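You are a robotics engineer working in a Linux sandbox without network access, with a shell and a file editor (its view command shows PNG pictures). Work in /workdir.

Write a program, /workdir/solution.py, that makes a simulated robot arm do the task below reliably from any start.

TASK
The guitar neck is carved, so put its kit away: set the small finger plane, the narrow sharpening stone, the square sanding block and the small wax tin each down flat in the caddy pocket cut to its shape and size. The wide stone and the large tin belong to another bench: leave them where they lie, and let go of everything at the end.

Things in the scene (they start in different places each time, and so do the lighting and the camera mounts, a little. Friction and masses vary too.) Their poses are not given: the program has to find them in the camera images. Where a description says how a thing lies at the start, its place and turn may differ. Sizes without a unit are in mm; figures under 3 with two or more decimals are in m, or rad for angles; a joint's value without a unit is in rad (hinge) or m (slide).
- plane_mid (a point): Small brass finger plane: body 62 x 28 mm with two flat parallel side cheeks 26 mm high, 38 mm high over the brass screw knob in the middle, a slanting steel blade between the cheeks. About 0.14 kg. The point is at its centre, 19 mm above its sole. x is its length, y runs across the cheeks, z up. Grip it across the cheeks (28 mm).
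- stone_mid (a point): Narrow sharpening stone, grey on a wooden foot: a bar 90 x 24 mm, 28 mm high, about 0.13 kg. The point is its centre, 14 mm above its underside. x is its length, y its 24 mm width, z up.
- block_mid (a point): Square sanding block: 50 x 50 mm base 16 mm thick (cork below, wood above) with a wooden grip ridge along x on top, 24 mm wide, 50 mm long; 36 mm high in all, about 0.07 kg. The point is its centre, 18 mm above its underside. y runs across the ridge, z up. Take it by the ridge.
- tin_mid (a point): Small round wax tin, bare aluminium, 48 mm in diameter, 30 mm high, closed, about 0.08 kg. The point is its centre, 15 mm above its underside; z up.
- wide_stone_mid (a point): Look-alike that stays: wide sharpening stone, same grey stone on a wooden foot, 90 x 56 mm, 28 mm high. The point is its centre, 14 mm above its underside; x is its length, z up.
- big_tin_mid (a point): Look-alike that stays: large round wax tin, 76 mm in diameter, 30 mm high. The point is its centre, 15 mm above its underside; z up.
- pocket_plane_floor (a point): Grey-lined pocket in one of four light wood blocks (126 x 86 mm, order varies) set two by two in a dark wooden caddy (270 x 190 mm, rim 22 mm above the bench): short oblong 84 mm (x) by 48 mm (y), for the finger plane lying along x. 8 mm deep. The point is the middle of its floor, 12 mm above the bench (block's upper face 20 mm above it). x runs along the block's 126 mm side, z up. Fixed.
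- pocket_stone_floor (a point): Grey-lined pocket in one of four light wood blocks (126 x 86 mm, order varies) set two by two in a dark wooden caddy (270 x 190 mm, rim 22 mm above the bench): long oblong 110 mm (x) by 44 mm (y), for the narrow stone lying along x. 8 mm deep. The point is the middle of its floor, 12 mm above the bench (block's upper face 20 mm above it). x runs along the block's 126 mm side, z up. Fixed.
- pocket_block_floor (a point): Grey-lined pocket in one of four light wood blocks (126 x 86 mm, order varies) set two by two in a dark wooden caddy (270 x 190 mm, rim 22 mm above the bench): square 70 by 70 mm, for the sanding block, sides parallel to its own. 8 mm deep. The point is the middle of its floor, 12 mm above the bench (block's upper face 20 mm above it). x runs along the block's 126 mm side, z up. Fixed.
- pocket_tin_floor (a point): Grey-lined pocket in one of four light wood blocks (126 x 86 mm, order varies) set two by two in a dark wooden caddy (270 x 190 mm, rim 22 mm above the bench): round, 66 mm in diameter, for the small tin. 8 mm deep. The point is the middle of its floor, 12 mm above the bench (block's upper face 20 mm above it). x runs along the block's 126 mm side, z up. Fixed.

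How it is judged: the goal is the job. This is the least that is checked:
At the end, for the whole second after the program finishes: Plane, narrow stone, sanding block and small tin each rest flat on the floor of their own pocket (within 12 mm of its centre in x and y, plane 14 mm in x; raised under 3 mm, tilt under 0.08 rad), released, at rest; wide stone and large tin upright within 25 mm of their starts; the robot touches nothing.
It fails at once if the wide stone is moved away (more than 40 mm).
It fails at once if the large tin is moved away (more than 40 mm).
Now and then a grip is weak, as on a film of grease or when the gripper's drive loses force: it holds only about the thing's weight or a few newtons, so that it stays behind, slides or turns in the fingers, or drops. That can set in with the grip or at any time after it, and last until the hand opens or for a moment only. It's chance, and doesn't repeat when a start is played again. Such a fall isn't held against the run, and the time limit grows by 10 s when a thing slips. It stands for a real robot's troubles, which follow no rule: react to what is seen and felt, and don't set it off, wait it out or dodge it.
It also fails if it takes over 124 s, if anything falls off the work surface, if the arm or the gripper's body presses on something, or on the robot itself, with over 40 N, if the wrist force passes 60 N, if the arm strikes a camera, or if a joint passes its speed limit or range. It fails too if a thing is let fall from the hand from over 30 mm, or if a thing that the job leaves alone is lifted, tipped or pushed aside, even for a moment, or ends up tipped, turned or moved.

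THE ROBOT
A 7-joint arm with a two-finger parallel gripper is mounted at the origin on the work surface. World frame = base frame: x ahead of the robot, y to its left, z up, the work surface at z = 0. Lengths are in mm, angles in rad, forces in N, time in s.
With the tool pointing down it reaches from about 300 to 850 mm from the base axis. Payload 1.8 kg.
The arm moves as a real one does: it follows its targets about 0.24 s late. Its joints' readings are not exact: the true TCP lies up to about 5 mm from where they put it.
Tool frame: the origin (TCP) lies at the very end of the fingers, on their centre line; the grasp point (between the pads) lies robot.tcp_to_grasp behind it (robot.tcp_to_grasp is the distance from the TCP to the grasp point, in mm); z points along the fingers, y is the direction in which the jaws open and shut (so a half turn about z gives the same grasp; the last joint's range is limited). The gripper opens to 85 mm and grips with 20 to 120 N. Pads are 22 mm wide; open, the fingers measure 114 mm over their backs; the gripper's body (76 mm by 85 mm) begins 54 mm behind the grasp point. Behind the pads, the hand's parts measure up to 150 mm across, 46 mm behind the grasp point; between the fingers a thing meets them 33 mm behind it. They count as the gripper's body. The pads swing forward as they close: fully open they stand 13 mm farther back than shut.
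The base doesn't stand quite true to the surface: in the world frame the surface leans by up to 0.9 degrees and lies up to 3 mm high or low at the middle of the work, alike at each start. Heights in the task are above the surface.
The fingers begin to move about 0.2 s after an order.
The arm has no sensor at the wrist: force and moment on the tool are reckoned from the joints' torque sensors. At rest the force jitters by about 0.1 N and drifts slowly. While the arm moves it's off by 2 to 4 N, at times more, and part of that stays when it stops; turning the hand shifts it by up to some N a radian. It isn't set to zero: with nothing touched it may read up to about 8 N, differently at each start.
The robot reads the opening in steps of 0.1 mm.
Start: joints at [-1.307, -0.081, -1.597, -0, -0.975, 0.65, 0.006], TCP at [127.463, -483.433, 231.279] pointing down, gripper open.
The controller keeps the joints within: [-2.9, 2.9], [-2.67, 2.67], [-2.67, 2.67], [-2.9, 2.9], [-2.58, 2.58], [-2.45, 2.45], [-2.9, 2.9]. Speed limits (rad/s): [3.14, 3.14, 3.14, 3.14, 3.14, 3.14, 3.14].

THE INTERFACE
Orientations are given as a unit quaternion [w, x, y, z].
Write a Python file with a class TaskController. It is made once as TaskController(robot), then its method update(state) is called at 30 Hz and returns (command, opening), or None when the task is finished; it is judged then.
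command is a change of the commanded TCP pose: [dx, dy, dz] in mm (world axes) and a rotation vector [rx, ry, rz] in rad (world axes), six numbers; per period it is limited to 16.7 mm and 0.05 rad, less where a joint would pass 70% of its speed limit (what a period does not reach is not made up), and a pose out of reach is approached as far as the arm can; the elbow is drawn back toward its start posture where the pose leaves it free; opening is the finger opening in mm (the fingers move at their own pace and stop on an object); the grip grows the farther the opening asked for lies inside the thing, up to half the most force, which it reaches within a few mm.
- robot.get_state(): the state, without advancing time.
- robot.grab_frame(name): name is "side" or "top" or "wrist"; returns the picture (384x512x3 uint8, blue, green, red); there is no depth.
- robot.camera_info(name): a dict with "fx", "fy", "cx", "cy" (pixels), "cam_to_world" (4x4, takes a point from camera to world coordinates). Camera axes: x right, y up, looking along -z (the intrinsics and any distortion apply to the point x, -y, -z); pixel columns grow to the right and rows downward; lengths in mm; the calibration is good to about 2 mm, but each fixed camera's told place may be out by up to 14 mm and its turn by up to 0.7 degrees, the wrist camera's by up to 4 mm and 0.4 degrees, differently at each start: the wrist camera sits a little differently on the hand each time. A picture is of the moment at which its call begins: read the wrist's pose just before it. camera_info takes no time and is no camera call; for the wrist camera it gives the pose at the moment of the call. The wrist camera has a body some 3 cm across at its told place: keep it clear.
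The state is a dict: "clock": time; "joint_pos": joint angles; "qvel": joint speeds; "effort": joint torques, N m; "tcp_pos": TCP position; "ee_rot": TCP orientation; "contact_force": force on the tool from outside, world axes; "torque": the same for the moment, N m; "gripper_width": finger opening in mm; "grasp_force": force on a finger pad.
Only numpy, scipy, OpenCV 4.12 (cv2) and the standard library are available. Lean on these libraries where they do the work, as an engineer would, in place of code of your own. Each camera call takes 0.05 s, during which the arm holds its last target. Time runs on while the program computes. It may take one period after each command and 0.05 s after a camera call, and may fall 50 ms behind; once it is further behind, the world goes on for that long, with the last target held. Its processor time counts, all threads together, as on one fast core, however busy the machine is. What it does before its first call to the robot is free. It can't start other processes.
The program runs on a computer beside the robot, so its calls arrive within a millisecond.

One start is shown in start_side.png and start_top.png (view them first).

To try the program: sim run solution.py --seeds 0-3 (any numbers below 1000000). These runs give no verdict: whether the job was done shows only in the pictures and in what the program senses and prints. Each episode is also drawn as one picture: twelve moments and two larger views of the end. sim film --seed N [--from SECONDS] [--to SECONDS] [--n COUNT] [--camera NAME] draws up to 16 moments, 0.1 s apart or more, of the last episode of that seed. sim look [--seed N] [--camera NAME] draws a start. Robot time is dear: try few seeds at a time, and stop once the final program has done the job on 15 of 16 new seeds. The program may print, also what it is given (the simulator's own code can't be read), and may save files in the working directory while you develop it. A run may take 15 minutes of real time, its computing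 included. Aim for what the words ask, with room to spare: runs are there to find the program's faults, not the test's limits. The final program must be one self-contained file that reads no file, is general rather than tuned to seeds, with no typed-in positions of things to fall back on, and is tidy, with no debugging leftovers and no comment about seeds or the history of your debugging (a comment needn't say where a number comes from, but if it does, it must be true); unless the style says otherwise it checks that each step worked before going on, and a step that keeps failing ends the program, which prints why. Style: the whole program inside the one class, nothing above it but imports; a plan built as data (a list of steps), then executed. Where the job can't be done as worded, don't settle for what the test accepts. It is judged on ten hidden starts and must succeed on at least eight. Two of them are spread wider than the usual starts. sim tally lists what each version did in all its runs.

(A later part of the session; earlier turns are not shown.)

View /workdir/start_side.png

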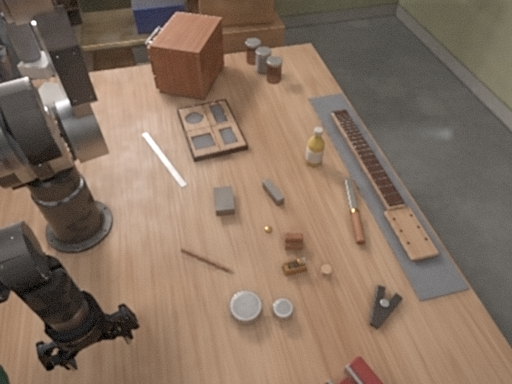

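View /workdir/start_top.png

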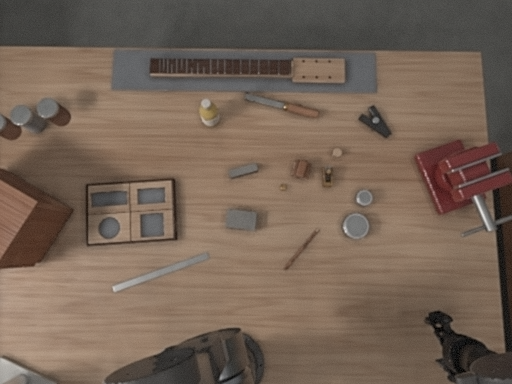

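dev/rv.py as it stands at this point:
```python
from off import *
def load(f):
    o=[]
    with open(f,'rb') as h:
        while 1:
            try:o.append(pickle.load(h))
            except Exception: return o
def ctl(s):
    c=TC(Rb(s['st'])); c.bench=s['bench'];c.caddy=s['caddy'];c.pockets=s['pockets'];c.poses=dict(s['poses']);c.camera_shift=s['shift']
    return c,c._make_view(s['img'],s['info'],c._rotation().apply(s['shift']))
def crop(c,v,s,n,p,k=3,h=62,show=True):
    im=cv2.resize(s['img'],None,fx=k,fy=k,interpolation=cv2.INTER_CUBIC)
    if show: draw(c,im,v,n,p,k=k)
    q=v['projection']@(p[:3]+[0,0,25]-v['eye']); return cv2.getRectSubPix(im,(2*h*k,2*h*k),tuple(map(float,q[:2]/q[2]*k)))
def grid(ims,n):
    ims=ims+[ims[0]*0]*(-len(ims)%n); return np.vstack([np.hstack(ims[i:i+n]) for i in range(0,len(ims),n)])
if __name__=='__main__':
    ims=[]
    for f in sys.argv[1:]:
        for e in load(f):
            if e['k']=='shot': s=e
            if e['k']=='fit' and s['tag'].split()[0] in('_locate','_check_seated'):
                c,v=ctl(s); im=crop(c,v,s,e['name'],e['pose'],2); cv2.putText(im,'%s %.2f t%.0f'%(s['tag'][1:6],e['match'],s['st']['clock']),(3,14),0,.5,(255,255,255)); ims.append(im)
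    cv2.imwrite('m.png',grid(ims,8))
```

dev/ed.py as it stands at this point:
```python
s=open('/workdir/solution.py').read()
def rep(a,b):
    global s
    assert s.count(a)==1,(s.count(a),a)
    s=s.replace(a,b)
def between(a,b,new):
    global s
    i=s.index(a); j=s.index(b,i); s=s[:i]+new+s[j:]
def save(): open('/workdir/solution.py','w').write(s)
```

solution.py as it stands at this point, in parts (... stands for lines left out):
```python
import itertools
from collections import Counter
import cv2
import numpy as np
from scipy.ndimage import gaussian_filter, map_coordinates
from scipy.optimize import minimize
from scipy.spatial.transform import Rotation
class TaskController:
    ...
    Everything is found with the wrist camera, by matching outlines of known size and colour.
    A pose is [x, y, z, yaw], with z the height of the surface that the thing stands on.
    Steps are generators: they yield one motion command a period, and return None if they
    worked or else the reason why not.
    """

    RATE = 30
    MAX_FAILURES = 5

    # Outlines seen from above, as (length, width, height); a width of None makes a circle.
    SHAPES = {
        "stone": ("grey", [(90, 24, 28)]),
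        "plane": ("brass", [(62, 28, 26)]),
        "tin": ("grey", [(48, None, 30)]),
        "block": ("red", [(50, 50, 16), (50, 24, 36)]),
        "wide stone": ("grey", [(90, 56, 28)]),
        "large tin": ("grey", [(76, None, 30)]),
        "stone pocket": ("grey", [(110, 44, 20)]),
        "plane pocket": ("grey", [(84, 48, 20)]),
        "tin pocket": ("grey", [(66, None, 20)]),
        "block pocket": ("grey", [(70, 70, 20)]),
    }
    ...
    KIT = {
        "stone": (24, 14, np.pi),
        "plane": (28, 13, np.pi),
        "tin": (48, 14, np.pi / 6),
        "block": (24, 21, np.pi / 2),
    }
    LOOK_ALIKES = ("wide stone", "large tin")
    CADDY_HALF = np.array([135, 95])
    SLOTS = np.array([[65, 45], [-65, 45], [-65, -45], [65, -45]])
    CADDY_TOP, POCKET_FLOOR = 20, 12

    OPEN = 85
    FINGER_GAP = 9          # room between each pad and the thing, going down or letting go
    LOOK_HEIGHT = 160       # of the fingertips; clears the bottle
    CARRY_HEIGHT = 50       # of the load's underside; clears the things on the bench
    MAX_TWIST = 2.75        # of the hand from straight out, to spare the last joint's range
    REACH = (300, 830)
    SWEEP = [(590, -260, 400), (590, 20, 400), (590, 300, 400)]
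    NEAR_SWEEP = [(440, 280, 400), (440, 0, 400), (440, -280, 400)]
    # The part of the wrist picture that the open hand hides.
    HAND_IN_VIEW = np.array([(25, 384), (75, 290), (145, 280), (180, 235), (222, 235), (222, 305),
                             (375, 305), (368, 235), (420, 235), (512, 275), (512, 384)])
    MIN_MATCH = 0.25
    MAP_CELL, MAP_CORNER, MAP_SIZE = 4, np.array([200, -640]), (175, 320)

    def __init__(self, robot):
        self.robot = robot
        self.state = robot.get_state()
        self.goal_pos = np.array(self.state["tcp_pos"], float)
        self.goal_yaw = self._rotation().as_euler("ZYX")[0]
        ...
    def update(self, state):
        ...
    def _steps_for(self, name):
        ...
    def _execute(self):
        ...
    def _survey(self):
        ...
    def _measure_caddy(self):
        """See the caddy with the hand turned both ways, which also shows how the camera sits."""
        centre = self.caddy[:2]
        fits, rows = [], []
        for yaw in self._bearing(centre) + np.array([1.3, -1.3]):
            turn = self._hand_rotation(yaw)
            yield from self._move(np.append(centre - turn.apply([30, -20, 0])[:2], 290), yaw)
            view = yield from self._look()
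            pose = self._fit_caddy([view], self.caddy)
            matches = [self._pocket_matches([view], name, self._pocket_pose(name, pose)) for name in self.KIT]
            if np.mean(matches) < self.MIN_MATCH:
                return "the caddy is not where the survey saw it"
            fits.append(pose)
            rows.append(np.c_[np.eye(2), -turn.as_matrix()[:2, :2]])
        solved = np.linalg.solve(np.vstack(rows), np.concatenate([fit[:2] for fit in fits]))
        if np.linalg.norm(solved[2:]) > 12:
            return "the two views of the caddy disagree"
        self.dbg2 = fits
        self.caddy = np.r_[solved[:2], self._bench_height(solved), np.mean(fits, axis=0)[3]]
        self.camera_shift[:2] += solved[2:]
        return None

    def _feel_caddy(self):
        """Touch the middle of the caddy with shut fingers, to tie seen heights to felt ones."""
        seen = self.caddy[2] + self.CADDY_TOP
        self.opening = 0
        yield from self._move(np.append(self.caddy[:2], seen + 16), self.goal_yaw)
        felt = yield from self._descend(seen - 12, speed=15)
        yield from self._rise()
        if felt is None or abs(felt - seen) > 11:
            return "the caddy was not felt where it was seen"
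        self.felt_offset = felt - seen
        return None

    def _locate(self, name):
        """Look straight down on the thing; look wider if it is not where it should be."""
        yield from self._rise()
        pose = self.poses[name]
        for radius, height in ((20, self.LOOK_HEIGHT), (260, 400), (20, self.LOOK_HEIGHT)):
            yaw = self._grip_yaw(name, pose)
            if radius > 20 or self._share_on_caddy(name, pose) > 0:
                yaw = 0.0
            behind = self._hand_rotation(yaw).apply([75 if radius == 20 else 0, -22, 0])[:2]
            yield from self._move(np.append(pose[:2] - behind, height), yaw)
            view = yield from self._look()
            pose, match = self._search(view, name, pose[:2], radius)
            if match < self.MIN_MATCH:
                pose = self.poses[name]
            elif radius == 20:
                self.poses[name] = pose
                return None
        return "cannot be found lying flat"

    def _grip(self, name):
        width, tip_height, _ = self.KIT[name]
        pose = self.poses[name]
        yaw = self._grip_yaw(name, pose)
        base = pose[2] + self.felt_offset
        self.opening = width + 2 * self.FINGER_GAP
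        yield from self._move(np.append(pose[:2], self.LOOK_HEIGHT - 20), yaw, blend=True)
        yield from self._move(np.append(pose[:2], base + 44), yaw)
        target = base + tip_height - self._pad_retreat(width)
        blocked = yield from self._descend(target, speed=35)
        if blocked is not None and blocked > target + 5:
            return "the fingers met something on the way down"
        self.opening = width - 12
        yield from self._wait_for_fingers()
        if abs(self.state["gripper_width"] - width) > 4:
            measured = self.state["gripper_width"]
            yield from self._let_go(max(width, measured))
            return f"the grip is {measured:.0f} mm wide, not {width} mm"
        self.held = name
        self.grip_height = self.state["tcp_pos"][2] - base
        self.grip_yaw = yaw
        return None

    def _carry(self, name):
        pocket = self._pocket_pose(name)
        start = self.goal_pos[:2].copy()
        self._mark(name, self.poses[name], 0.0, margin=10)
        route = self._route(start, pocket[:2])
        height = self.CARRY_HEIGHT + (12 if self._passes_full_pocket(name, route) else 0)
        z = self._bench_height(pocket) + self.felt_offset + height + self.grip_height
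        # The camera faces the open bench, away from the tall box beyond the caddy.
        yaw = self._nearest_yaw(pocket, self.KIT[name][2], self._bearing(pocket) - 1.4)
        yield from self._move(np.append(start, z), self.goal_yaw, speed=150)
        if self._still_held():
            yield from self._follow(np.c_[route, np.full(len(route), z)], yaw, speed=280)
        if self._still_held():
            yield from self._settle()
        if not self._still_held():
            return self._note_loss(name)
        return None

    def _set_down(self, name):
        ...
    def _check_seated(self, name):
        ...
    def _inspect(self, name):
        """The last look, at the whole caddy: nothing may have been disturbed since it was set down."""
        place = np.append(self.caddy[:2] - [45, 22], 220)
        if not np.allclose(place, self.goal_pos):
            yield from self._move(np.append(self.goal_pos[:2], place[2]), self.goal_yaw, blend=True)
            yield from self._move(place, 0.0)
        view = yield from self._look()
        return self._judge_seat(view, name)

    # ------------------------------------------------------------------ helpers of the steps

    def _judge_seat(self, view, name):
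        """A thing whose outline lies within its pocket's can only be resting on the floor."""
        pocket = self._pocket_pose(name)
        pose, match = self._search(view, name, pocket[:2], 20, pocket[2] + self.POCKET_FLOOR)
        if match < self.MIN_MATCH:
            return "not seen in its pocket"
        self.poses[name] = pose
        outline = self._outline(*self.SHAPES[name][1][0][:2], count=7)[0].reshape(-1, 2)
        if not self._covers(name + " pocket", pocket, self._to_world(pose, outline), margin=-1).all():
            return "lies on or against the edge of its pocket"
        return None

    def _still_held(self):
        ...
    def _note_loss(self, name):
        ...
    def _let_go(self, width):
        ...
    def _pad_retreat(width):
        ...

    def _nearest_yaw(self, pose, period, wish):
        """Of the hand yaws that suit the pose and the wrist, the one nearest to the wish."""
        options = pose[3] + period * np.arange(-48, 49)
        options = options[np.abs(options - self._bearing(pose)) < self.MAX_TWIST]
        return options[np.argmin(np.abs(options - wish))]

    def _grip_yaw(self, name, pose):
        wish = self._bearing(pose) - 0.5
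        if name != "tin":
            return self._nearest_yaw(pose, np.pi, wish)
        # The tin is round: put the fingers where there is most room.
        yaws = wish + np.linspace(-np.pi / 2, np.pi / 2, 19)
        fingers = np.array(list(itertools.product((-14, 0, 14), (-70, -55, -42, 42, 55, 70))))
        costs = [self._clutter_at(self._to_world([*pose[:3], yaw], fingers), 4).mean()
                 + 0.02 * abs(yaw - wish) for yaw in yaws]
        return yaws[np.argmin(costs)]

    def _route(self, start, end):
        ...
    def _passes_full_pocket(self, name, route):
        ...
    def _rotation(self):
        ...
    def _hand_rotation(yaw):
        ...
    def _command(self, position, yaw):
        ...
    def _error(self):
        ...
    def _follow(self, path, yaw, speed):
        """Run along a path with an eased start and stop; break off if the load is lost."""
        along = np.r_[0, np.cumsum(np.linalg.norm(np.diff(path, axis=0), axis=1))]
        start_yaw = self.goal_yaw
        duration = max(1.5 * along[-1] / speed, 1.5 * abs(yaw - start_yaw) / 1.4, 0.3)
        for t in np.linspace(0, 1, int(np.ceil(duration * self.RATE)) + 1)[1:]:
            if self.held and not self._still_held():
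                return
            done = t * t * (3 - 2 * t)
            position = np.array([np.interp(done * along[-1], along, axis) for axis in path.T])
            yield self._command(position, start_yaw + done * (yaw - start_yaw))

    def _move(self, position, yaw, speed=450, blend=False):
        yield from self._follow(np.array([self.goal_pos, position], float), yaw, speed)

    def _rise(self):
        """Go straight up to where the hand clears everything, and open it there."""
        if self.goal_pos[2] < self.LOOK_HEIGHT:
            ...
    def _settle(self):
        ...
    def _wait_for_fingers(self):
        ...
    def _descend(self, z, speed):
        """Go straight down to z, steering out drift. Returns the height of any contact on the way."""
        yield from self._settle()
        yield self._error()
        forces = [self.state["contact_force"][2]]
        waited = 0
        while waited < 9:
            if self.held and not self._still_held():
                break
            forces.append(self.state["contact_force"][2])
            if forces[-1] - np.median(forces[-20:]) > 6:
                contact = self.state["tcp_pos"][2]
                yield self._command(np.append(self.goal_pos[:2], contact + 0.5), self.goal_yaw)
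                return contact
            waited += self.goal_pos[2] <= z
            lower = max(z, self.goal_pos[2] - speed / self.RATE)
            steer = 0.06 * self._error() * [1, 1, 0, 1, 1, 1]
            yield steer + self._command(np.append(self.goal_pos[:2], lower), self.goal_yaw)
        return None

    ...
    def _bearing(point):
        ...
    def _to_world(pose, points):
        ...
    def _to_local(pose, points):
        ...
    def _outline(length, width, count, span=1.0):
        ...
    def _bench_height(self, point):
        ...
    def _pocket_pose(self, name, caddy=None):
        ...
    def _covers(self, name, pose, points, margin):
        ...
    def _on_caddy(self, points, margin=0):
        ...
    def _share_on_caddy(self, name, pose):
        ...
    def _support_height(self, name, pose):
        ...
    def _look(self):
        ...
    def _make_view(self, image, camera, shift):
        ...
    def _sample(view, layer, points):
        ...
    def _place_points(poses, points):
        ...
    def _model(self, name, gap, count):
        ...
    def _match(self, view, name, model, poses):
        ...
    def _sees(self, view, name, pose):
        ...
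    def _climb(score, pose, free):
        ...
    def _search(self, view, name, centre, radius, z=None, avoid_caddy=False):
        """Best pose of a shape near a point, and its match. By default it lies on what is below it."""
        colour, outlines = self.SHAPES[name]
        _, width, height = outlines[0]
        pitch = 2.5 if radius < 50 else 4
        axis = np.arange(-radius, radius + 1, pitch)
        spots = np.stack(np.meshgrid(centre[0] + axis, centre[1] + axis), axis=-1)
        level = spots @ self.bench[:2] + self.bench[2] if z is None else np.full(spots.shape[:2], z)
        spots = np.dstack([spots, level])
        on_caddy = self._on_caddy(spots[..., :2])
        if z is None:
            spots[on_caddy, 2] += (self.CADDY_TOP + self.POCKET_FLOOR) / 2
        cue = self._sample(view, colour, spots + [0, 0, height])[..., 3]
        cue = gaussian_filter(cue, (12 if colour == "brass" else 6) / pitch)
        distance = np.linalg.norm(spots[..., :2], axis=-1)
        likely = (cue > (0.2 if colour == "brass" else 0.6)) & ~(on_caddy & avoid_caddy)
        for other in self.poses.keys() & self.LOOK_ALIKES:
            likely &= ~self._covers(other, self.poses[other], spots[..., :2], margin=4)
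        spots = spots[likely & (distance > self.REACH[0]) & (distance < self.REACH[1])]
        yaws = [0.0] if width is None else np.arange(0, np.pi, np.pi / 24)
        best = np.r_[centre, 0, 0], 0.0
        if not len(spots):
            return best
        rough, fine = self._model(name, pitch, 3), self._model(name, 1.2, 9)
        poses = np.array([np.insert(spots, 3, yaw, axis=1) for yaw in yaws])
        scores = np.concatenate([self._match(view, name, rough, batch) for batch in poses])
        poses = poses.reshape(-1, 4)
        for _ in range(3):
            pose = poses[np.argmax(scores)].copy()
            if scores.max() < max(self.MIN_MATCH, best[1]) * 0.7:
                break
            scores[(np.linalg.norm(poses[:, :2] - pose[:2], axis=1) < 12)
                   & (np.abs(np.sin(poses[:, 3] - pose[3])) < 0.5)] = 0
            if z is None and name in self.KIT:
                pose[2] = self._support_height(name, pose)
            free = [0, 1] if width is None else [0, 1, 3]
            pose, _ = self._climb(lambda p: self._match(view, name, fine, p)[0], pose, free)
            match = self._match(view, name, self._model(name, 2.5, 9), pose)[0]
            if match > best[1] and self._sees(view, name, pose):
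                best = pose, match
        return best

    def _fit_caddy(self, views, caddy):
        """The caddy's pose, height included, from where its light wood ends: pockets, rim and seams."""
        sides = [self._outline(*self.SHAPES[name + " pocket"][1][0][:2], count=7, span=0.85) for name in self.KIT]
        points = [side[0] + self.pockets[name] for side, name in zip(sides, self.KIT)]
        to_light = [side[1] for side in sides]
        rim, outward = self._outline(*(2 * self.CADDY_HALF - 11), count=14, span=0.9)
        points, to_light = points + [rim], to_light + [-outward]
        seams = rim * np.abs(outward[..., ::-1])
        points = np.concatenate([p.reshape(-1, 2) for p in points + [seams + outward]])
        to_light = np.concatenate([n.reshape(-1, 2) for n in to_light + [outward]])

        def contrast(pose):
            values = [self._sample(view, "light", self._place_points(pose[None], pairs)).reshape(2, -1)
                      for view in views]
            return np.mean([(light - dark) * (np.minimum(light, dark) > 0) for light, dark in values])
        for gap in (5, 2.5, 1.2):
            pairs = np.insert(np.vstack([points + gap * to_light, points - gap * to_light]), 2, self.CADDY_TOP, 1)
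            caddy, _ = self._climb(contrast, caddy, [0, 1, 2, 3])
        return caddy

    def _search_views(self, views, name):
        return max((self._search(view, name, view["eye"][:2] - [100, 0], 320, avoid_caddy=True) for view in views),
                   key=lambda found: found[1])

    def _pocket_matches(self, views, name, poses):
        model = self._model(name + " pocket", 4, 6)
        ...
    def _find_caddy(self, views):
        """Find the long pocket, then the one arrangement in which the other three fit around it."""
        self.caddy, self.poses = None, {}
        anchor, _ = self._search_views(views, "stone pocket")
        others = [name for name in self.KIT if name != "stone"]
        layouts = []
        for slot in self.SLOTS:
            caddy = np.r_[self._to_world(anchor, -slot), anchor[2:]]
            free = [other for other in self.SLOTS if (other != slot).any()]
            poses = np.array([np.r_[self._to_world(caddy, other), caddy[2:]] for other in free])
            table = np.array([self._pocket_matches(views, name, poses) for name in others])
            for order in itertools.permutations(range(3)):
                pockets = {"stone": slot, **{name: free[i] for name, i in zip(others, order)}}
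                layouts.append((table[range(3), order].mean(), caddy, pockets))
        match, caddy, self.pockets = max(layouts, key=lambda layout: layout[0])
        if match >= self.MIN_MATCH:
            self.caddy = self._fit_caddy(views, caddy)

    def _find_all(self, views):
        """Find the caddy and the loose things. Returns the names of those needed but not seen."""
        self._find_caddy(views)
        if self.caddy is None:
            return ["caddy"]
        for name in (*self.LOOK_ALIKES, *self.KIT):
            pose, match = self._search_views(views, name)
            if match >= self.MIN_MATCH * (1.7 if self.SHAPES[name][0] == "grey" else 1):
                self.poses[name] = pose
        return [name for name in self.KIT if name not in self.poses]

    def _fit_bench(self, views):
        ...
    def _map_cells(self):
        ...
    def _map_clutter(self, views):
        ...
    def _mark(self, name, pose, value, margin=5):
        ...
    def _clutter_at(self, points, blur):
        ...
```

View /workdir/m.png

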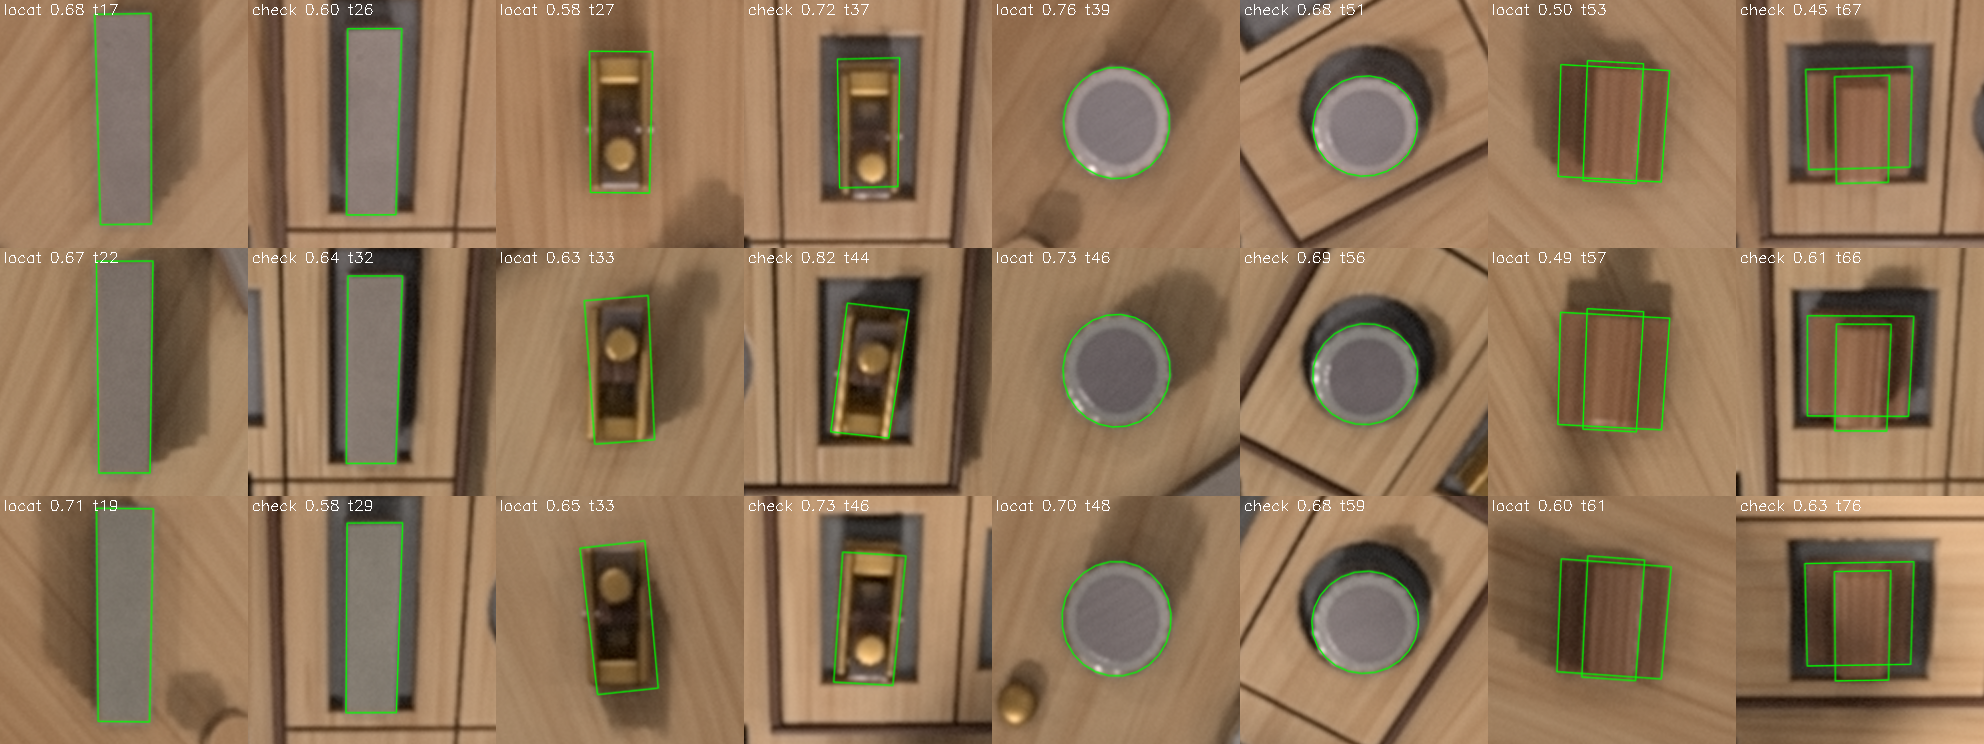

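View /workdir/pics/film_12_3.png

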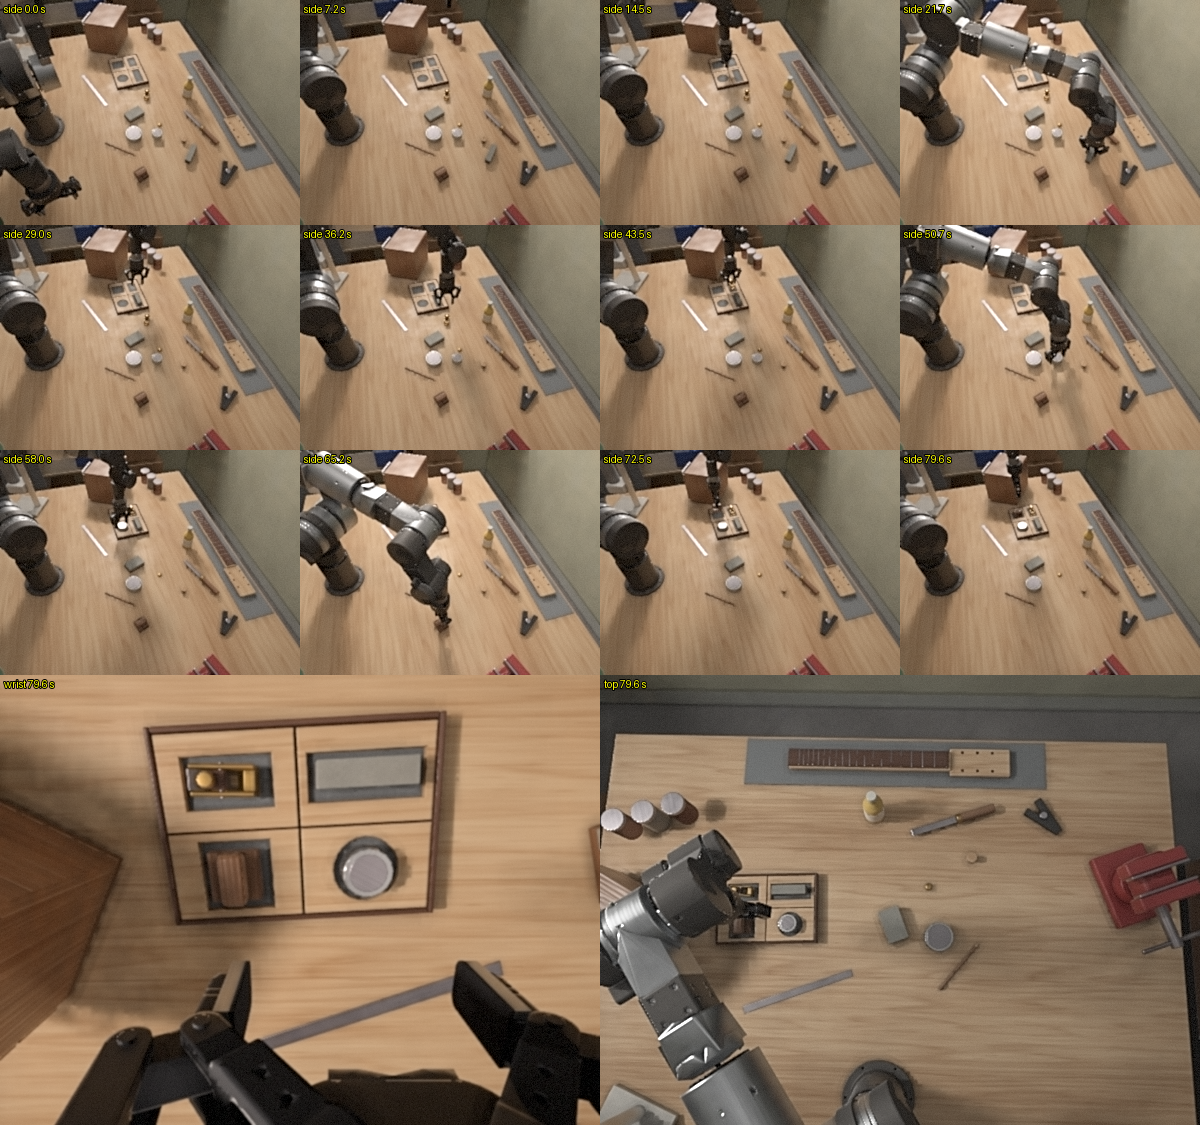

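```bash
cd /workdir; cat > dev/t3.py <<'E'
from rv import *
import itertools
for f in sorted(glob.glob('data/r_*'))[-1:]:
    L=[e for e in load(f) if e['k']=='st']
    print([(k,round(len(list(g))/30,1)) for k,g in itertools.groupby(L,lambda e:e['tag'])])
    for tag in ('_grip plane','_set_down stone','_set_down block'):
        print(tag)
        for e in [e for e in L if e['tag']==tag][::4]: print('%.2f'%e['clock'],e['tcp_pos'],e['tcp_pos']-e['goal'],e['contact_force'],'%.1f %.0f'%(e['gripper_width'],e['grasp_force']),'%.3f'%abs(e['qvel']).max())
E
python3 dev/t3.py
cat > dev/t4.py <<'E'
from rv import *
ims=[]
for f in sorted(glob.glob('data/r_*')):
    for e in load(f):
        if e['k']=='shot': s=e
        if e['k']=='fit' and e['name']=='plane' and s['tag'].split()[0] in('_locate','_check_seated'):
            c,v=ctl(s); p=e['pose']
            X,Y=np.meshgrid(np.arange(-30,30,.2),np.arange(-45,45,.2)); P=np.dstack([c._to_world(p,np.dstack([Y,X])),0*X+p[2]+26])
            v['img']=s['img']; F=c._sample(v,'brass',P); g=lambda x:cv2.cvtColor(np.clip(x,0,255).astype(np.uint8),cv2.COLOR_GRAY2BGR)
            ims.append(np.vstack([c._sample(v,'img',P),g(128+F[...,2]*150)]))
cv2.imwrite('m.png',grid(ims,6))
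E
python3 dev/t4.py
```

View /workdir/m.png

```text
[('_survey ', 5.8), ('_measure_caddy ', 5.9), ('_feel_caddy ', 3.4), ('_locate stone', 2.5), ('_grip stone', 2.9), ('_carry stone', 4.0), ('_set_down stone', 2.7), ('_check_seated stone', 1.2), ('_locate plane', 3.4), ('_grip plane', 5.9), ('_carry plane', 2.7), ('_set_down plane', 3.0), ('_check_seated plane', 1.1), ('_locate tin', 2.2), ('_grip tin', 3.0), ('_carry tin', 3.9), ('_set_down tin', 2.7), ('_check_seated tin', 1.2), ('_locate block', 2.4), ('_grip block', 5.7), ('_carry block', 5.1), ('_set_down block', 3.0), ('_check_seated block', 1.1), ('_inspect stone', 1.2), ('_inspect plane', 0.2), ('_inspect tin', 0.2), ('_inspect block', 0.2)]
_grip plane
32.98 [535.4   0.4 161.7] [ 0.7 -0.6  1.7] [0.1 0.1 1.2] 85.0 0 0.014
33.16 [535.2   0.  161.3] [ 0.4 -1.6  1.5] [0.1 0.6 1.4] 85.0 0 0.002
33.29 [535.1   0.  161.1] [ 0.3 -3.   1.6] [-0.2  0.7  1. ] 77.3 0 0.137
33.42 [534.7   0.  160.2] [-0.2 -5.2  1.1] [-0.8 -1.8  0.8] 58.6 0 0.308
33.56 [534.6   0.  159.5] [-0.5 -8.   1.1] [-0.6 -1.4  0.9] 46.1 0 0.491
33.69 [534.5   1.8 159.1] [-0.8 -9.6  1.4] [-1.5  0.4 -0. ] 46.1 0 0.670
33.83 [534.3   4.4 158.4] [ -1.2 -10.8   1.6] [-0.7 -1.   0.9] 46.1 0 0.836
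33.96 [534.5   7.7 157.6] [ -1.2 -11.8   1.8] [-0.7 -1.5  0.6] 46.1 0 0.980
34.09 [534.8  11.6 156.7] [ -1.2 -12.6   2. ] [-0.2 -1.5  0.7] 46.1 0 1.108
34.23 [535.   15.9 155.8] [ -1.2 -13.3   2.2] [-0.4 -1.2  1.2] 46.1 0 1.216
34.36 [535.3  20.5 154.7] [ -1.2 -13.8   2.3] [-1.  -0.3  1. ] 46.1 0 1.304
34.49 [535.6  25.5 153.6] [ -1.3 -14.1   2.3] [ 0.2 -1.7 -1.2] 46.1 0 1.373
34.62 [535.9  30.7 152.4] [ -1.2 -14.3   2.4] [ 0.3 -1.6 -0.1] 46.1 0 1.420
34.76 [536.1  36.  151.1] [ -1.3 -14.4   2.3] [-1.  -0.8  0.5] 46.1 0 1.451
34.89 [536.3  41.4 149.7] [ -1.5 -14.3   2.1] [ 0.8 -1.1  0.5] 46.1 0 1.461
35.02 [536.3  46.7 148.1] [ -1.7 -14.1   1.7] [ 0.1 -0.2 -0.3] 46.1 0 1.450
35.16 [536.2  52.  146.6] [ -2.1 -13.8   1.3] [-0.7 -0.2 -0.8] 46.1 0 1.421
35.29 [536.1  57.2 144.9] [ -2.5 -13.3   0.7] [ 0.5 -1.1  1.8] 46.1 0 1.371
35.42 [535.9  62.  143.3] [ -2.9 -12.7   0. ] [ 0.1 -0.7  1.4] 46.1 0 1.302
35.56 [535.6  66.6 141.6] [ -3.4 -12.   -0.7] [ 1.8 -1.2  0.7] 46.1 0 1.214
35.69 [535.3  70.8 140.1] [ -3.9 -11.2  -1.5] [ 1.3 -0.5  2.2] 46.1 0 1.105
35.83 [535.   74.6 138.6] [ -4.4 -10.3  -2.3] [ 2.  -1.   0.8] 46.1 0 0.976
35.96 [534.7  77.8 137.3] [-4.8 -9.2 -3.1] [ 1.1 -1.1 -0.2] 46.1 0 0.831
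36.09 [534.7  80.5 136.6] [-4.9 -7.9 -3.6] [ 1.3 -0.5  0.9] 46.1 0 0.664
36.23 [534.9  82.6 136.2] [-4.7 -6.4 -3.8] [ 0.3 -0.9  0.5] 46.1 0 0.479
36.36 [534.9  84.  135.9] [-4.7 -5.  16.2] [0.6 0.1 0.1] 46.1 0 0.278
36.49 [539.5  86.2 134.3] [-0.1 -2.9 68.2] [-0.6 -1.5  1.8] 46.1 0 0.161
36.62 [546.5  88.7 110.1] [ 6.9 -0.4 64.3] [ 1.7 -0.7  3. ] 46.1 0 0.336
36.76 [537.8  87.6  68.1] [-1.8 -1.4 22.3] [ 0.4 -0.7 -0.6] 46.1 0 0.238
36.89 [539.2  88.2  53.1] [-0.4 -0.8  7.4] [ 0.9 -1.   1.2] 46.1 0 0.091
37.02 [541.5  88.5  50. ] [ 1.9 -0.6  4.3] [1.8 0.4 1.4] 46.1 0 0.028
37.16 [541.1  88.4  48. ] [ 1.5 -0.7  2.2] [ 2.5 -0.3  1. ] 46.1 0 0.016
37.29 [540.7  88.2  46.8] [ 1.1 -0.9  4.6] [ 1.8 -0.2  1.9] 46.1 0 0.010
37.42 [540.   88.6  44.4] [ 0.4 -0.5  6.8] [ 1.8 -0.8  1.5] 46.1 0 0.031
37.56 [538.8  88.7  39.9] [-0.8 -0.4  7. ] [2.1 0.2 1. ] 46.1 0 0.043
37.69 [538.5  88.8  35.4] [-1.1 -0.3  7.2] [ 0.5 -1.1  0.6] 46.1 0 0.047
37.83 [538.6  88.8  30.8] [-1.  -0.2  7.3] [ 0.7 -0.3  1.3] 46.1 0 0.048
37.96 [538.8  88.9  26.2] [-0.8 -0.2  7.3] [ 0.3 -0.1  0.9] 46.1 0 0.050
38.09 [539.   88.9  21.6] [-0.6 -0.2  7.3] [ 1.8 -0.5  1.4] 46.1 0 0.052
38.23 [539.2  88.9  16.9] [-0.4 -0.1  3.1] [ 1.4 -2.1  1.2] 46.1 0 0.049
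38.36 [538.9  88.9  13.5] [-0.7 -0.2 -0.3] [ 1.5 -0.7  0.1] 46.1 0 0.020
38.49 [539.5  89.   12.7] [-0.1 -0.1 -1.2] [ 1.1 -1.5  0.9] 46.1 0 0.007
38.62 [539.7  89.   12.4] [ 0.2 -0.  -1.4] [ 1.2 -1.   1.2] 46.1 0 0.003
38.76 [539.6  89.4  12.2] [-0.   0.4 -1.6] [ 2.2 -0.6  2. ] 32.7 1 0.069
38.89 [541.   89.7  12.6] [ 1.4  0.6 -1.2] [ 1.3 -0.7 -0. ] 26.7 61 0.016
_set_down stone
25.62 [525.3 252.6  62.6] [ 0.3 -1.7 -2.3] [ 1.3 -1.7 -1.8] 22.7 62 0.014
25.76 [525.3 253.4  62.6] [ 0.3 -0.9 -2.2] [ 0.7 -1.2 -1. ] 22.7 62 0.005
25.89 [525.3 253.7  62.7] [ 0.3 -0.6 -0.5] [ 1.2 -1.2 -1.2] 22.7 62 0.004
26.02 [525.2 254.2  63. ] [ 0.2 -0.2  3.2] [ 0.9 -1.1 -2. ] 22.7 62 0.007
26.16 [525.2 254.5  62.6] [0.2 0.2 6.1] [ 1.4 -0.4 -1.6] 22.7 62 0.024
26.29 [525.4 254.7  60.8] [0.4 0.4 7.6] [ 0.5 -0.5 -1.6] 22.7 62 0.028
26.43 [527.  255.9  58.8] [2.  1.6 9. ] [ 1.1 -1.  -0.3] 22.7 62 0.038
26.56 [526.4 255.8  55. ] [1.4 1.5 8.5] [ 1.3 -0.4 -0.7] 22.7 62 0.048
26.69 [524.6 255.1  50.3] [-0.5  0.8  7.1] [ 1.5 -0.  -1.3] 22.7 62 0.032
26.82 [524.2 254.9  46.8] [-0.8  0.6  6.9] [ 1.3 -0.5 -0.8] 22.7 62 0.027
26.96 [523.9 254.7  43.3] [-1.1  0.4  6.8] [ 1.9  0.1 -0.2] 22.7 62 0.032
27.09 [523.8 254.7  39.8] [-1.2  0.4  6.7] [ 0.9 -0.4 -0.6] 22.7 62 0.033
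27.23 [524.  254.8  36.5] [-1.1  0.5  6.6] [ 1.  -0.7 -0.4] 22.7 62 0.034
27.36 [524.1 254.8  33.1] [-0.9  0.5  6.6] [ 0.6 -0.9 -0.8] 22.7 62 0.036
27.49 [524.2 254.9  29.8] [-0.8  0.6  6.6] [ 0.2  0.4 -0.8] 22.7 62 0.034
27.62 [524.4 255.   26.4] [-0.6  0.7  5.8] [ 1.1 -0.7 -1.4] 22.7 62 0.035
27.76 [524.7 254.5  23.7] [-0.3  0.2  3. ] [-0.4 -0.3 -0.4] 22.7 62 0.038
27.89 [525.8 254.7  23.6] [ 0.7  0.4 -0.5] [-1.7 -1.8  9.9] 22.7 64 0.003
28.02 [525.8 254.7  23.6] [ 0.7  0.4 -0.5] [-2.  -1.5  9.4] 22.7 64 0.003
28.16 [524.1 254.1  21.8] [-0.9 -0.2 -2.3] [-1.1  1.  -2.7] 35.3 59 0.010
_set_down block
72.16 [428.5 379.7  82.9] [ 0.   0.2 -2.4] [-0.8 -2.   0.1] 22.4 65 0.012
72.29 [428.7 380.1  82.9] [ 0.2  0.6 -2.4] [-1.1 -1.1 -0.1] 22.4 65 0.011
72.42 [428.9 380.1  83. ] [ 0.4  0.6 -0.7] [-1.  -1.   0.3] 22.4 65 0.004
72.56 [429.1 380.3  83.2] [0.6 0.7 2.8] [-1.5 -0.7  0.4] 22.4 65 0.005
72.69 [429.  380.1  83.1] [0.5 0.6 6.1] [-1.5 -0.9 -0.1] 22.4 65 0.003
72.83 [429.4 380.4  82.5] [0.9 0.9 8.8] [-1.1 -0.8  0.7] 22.4 65 0.044
72.96 [430.1 381.   79.6] [1.6 1.5 9.3] [-1.7  0.2 -0.4] 22.4 65 0.040
73.09 [428.5 379.6  74.5] [0.  0.1 7.5] [ 0.8 -0.3 -0.8] 22.4 65 0.041
73.22 [428.  379.2  70.6] [-0.4 -0.4  7. ] [-1.   0.6  0.2] 22.4 65 0.032
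73.36 [427.8 379.   67.1] [-0.6 -0.5  6.8] [-0.3 -0.6  0.3] 22.4 65 0.029
73.49 [427.8 379.   63.7] [-0.7 -0.6  6.7] [ 0.1 -0.1  0.6] 22.4 65 0.031
73.62 [427.9 379.1  60.3] [-0.6 -0.5  6.6] [-0.2  0.1  1.4] 22.4 65 0.031
73.76 [428.  379.2  56.9] [-0.5 -0.4  6.6] [-0.8  0.2 -0.1] 22.4 65 0.032
73.89 [428.1 379.3  53.6] [-0.3 -0.3  6.6] [-0.5  0.2 -0.5] 22.4 65 0.033
74.03 [428.3 379.4  50.2] [-0.2 -0.2  6.6] [-1.1  0.  -0.2] 22.4 65 0.034
74.16 [428.3 379.5  46.9] [-0.1 -0.1  6.6] [-0.4  1.1  0.1] 22.4 65 0.034
74.29 [428.4 379.5  43.6] [-0.1 -0.   6.6] [ 0.4 -0.6  0.7] 22.4 65 0.033
74.42 [428.4 379.5  40.2] [-0.   0.   6.6] [-0.1 -0.3  1. ] 22.4 65 0.033
74.56 [428.5 379.6  36.9] [-0.   0.   6.6] [-0.9 -0.2  0.8] 22.4 65 0.033
74.69 [429.1 380.   36.3] [ 0.6  0.5 -0.5] [-3.  -1.9 14.8] 22.4 66 0.009
74.83 [429.  380.   36.3] [ 0.6  0.5 -0.5] [-2.9 -2.1 15.3] 22.4 66 0.004
74.96 [428.1 379.1  34.1] [-0.4 -0.5 -2.7] [-1.3 -1.3 -0.7] 40.6 0 0.032
75.09 [428.6 379.7  34.6] [ 0.2  0.2 -2.3] [-0.2 -0.3 -1.1] 42.0 0 0.025
```

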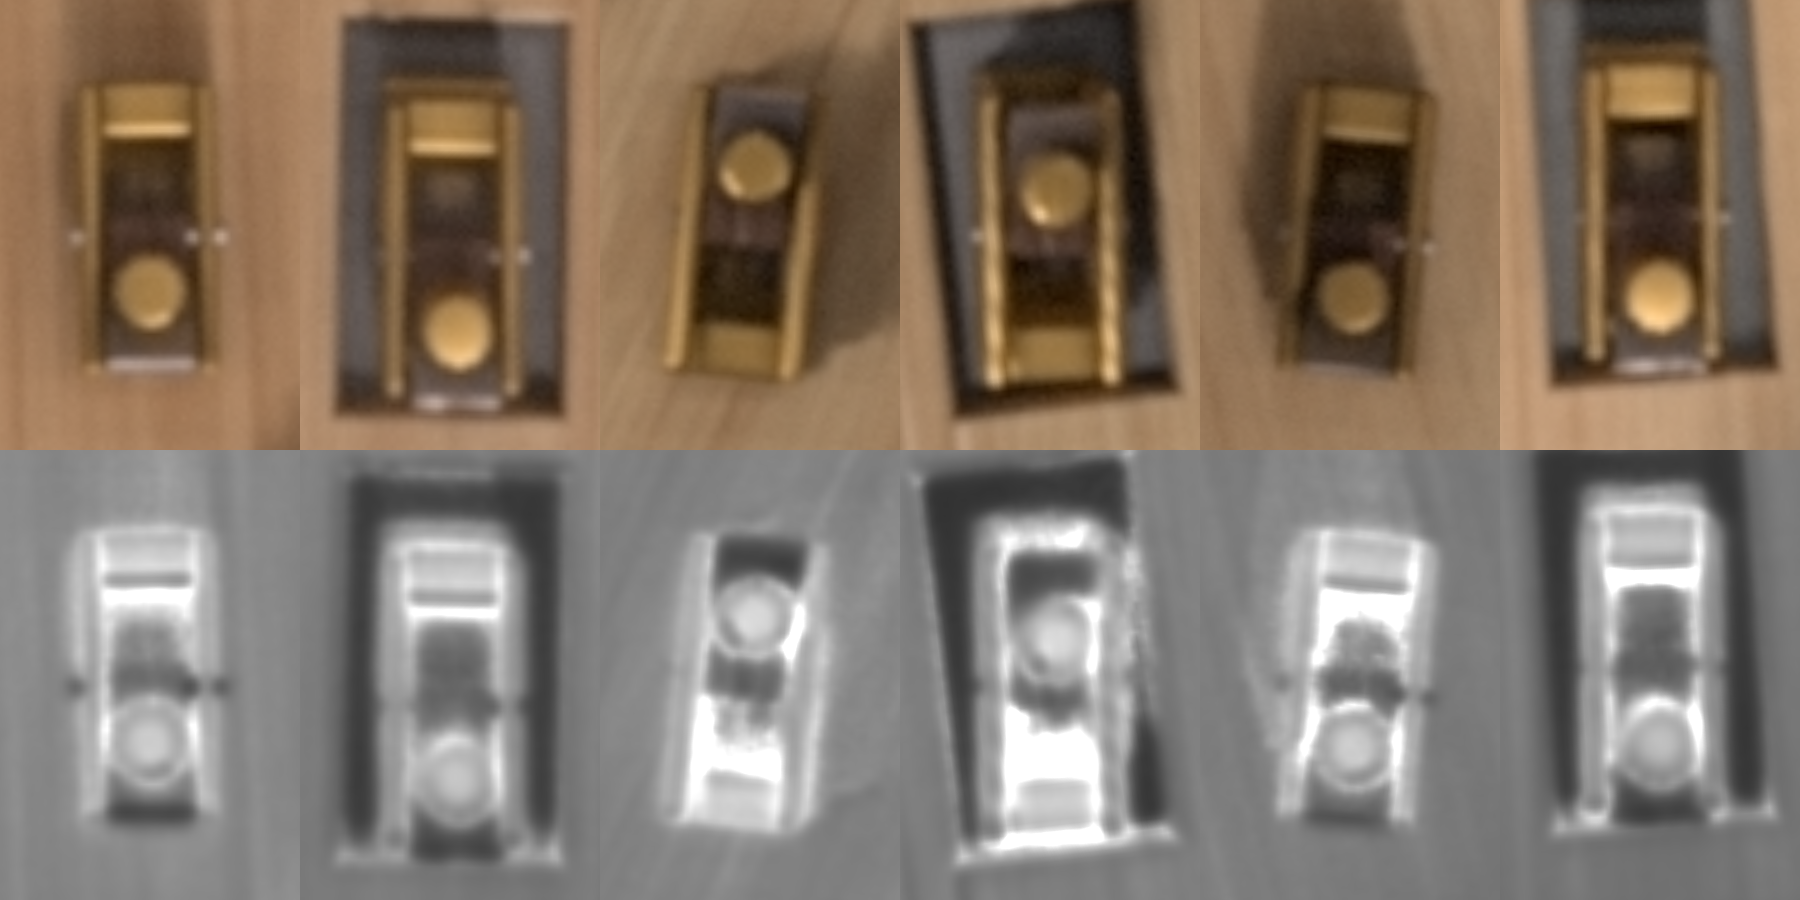

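```bash
cd /workdir; cat > dev/e2.py <<'E'
from ed import *
between('    def _fit_caddy(','    def _search_views','''    def _fit_contrast(self, views, pose, edges, gaps, free):
        """Fit a pose by light-to-dark edges, given as (points, directions to the light side, height)."""
        points = np.vstack([np.insert(edge[0].reshape(-1, 2), 2, edge[2], axis=1) for edge in edges])
        to_light = np.vstack([np.insert(edge[1].reshape(-1, 2), 2, 0, axis=1) for edge in edges])

        def contrast(candidate):
            placed = self._place_points(candidate[None], pairs)
            values = [self._sample(view, "light", placed).reshape(2, -1) for view in views]
            return np.mean([(light - dark) * (np.minimum(light, dark) > 0) for light, dark in values])
        for gap in gaps:
            pairs = np.vstack([points + gap * to_light, points - gap * to_light])
            pose, score = self._climb(contrast, pose, free)
        return pose, score

    def _fit_caddy(self, views, caddy):
        """The caddy's pose, height included, from where its light wood ends: pockets, rim and seams."""
        rim, outward = self._outline(*(2 * self.CADDY_HALF - 11), count=14, span=0.9)
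        seams = rim * np.abs(outward[..., ::-1]) + outward
        edges = [(rim, -outward, self.CADDY_TOP), (seams, outward, self.CADDY_TOP)]
        for name, slot in self.pockets.items():
            points, normals = self._outline(*self.SHAPES[name + " pocket"][1][0][:2], count=7, span=0.85)
            edges.append((points + slot, normals, self.CADDY_TOP))
        return self._fit_contrast(views, caddy, edges, (5, 2.5, 1.2), [0, 1, 2, 3])[0]

    def _fit_plane(self, view, pose):
        """The plane's outline is faint; its cheeks, toe and knob stand out against the dark throat."""
        throat, outward = self._outline(46, 20, count=12, span=0.9)
        knob, radial = self._outline(14, None, count=4, span=0.75)
        edges = [(throat[1::2] - [4, 0], outward[1::2], 26), (throat[0] - [4, 0], outward[0], 25),
                 (knob - [13, 0], -radial, 37)]
        starts = [np.r_[self._to_world(pose, [shift, 0]), pose[2], pose[3] + turn]
                  for shift in (-4, 4) for turn in (0, np.pi)]
        return max((self._fit_contrast([view], start, edges, (2.5, 1.5), [0, 1, 3]) for start in starts),
                   key=lambda fit: fit[1])[0]

''')
rep('''        poses = np.array([np.insert(spots''','''        poses = np.array([np.insert(spots''')
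rep('''                best = pose, match
        return best
''','''                best = pose, match
        if name == "plane" and best[1] > 0:
            return self._fit_plane(view, best[0]), best[1]
        return best
''')
rep('''    MIN_MATCH = 0.25
''','''    MIN_MATCH = {"stone": 0.43, "plane": 0.3, "tin": 0.5, "block": 0.28,
                 "wide stone": 0.43, "large tin": 0.5, "caddy": 0.3}
''')
rep('np.mean(matches) < self.MIN_MATCH:','np.mean(matches) < self.MIN_MATCH["caddy"]:')
rep('''        if match >= self.MIN_MATCH:
            self.caddy''','''        if match >= self.MIN_MATCH["caddy"]:
            self.caddy''')
rep('self.MIN_MATCH * (1.7 if self.SHAPES[name][0] == "grey" else 1)','self.MIN_MATCH[name]')
rep('max(self.MIN_MATCH, best[1]) * 0.7','max(0.25, best[1]) * 0.7')
rep('''        if match < self.MIN_MATCH:
            return "not seen''','''        if match < self.MIN_MATCH[name]:
            return "not seen''')
between('    def _locate(','    def _carry','''    def _locate(self, name):
        """Look straight down on the thing; look wider if it is not where it should be."""
        yield from self._rise()
        found = yield from self._look_closely(name, self.poses[name])
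        if not found:
            centre = self.poses[name][:2]
            yield from self._move(np.append(self.goal_pos[:2], 250), self.goal_yaw)
            yield from self._move(np.append(centre - [10, 22], 380), 0.0)
            view = yield from self._look()
            pose, match = self._search(view, name, centre, 280)
            if match > 0.7 * self.MIN_MATCH[name]:
                found = yield from self._look_closely(name, pose)
        return None if found else "cannot be found lying flat"

    def _grip(self, name):
        width, tip_height, _ = self.KIT[name]
        pose = self.poses[name]
        yaw = self._grip_yaw(name, pose, self.goal_yaw)
        base = pose[2] + self.felt_offset
        self.opening = width + 2 * self.FINGER_GAP
        yield from self._move(np.append(pose[:2], self.LOOK_HEIGHT - 15), yaw)
        yield from self._move(np.append(pose[:2], base + 46), yaw)
        target = base + tip_height - self._pad_retreat(width)
        blocked = yield from self._descend(target, speed=35)
        if blocked is not None and blocked > target + 5:
            return "the fingers met something on the way down"
        self.opening = width - 12
        yield from self._wait_for_fingers()
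        measured, force = self.state["gripper_width"], self.state["grasp_force"]
        if not -4 < measured - width < 2 or force < self.FIRM_GRIP:
            yield from self._let_go(max(width, measured))
            return f"poor grip: {force:.0f} N at {measured:.1f} mm, on a width of {width} mm"
        self.held = name
        self.grip_height = self.state["tcp_pos"][2] - base
        self.grip_yaw = yaw
        return None

''')
rep('''    def _judge_seat(''','''    def _look_closely(self, name, guess):
        """Put the camera right above the guess, and note the thing's pose if it is there."""
        yaw = 0.0
        if not self._share_on_caddy(name, guess):
            yaw = self._grip_yaw(name, guess, self._bearing(guess) - 0.6)
        behind = self._hand_rotation(yaw).apply(self.CAMERA_ON_HAND)[:2]
        yield from self._move(np.append(guess[:2] - behind, self.LOOK_HEIGHT), yaw)
        view = yield from self._look()
        pose, match = self._search(view, name, guess[:2], 30)
        if match >= self.MIN_MATCH[name]:
            self.poses[name] = pose
        return match >= self.MIN_MATCH[name]

    def _judge_seat(''')
rep('''    def _grip_yaw(self, name, pose):
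        wish = self._bearing(pose) - 0.5
''','''    def _grip_yaw(self, name, pose, wish):
''')
rep('''        yaws = wish + np.linspace(-np.pi / 2, np.pi / 2, 19)
''','''        yaws = wish + np.linspace(-np.pi / 2, np.pi / 2, 19)
        yaws = yaws[np.abs(yaws - self._bearing(pose)) < self.MAX_TWIST]
''')
rep('''    LOOK_HEIGHT =''','''    FIRM_GRIP = 25
    CAMERA_ON_HAND = (75, -22, 0)       # its offset from the hand's axis, in the tool frame
    LOOK_HEIGHT =''')
rep(', self.goal_yaw, blend=True)',', self.goal_yaw)')
rep(', speed=450, blend=False)',', speed=450)')
rep('''        duration = max(1.5 * along[-1] / speed, 1.5 * abs(yaw - start_yaw) / 1.4, 0.3)
''','''        duration = max(1.5 * along[-1] / speed, np.sqrt(6 * along[-1] / self.ACCELERATION),
                       1.5 * abs(yaw - start_yaw) / self.TURN_SPEED, 0.2)
''')
rep('''    MAX_FAILURES = 5
''','''    MAX_FAILURES = 5
    ACCELERATION = 1500
    TURN_SPEED = 1.4
''')
rep('contact + 0.5','contact + 1.5')
save()
E
python3 dev/e2.py; cat > dev/t5.py <<'E'
from rv import *
ims=[]
for f in sorted(glob.glob('data/r_*')):
    for e in load(f):
        if e['k']=='shot': s=e
        if e['k']=='fit' and e['name']=='plane' and s['tag'].split()[0] in('_locate','_check_seated','_inspect'):
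            c,v=ctl(s); t=time.time(); p,m=c._search(v,'plane',e['pose'][:2],30,e['pose'][2]); print(time.time()-t)
            ims.append(crop(c,v,s,'plane',p,4,48))
cv2.imwrite('m.png',grid(ims,5))
E
python3 dev/t5.py
```

View /workdir/m.png

```text
0.05258059501647949
0.055325984954833984
0.057099342346191406
0.050066471099853516
0.057236433029174805
0.05715322494506836
0.06081700325012207
0.04830503463745117
0.04471278190612793
```

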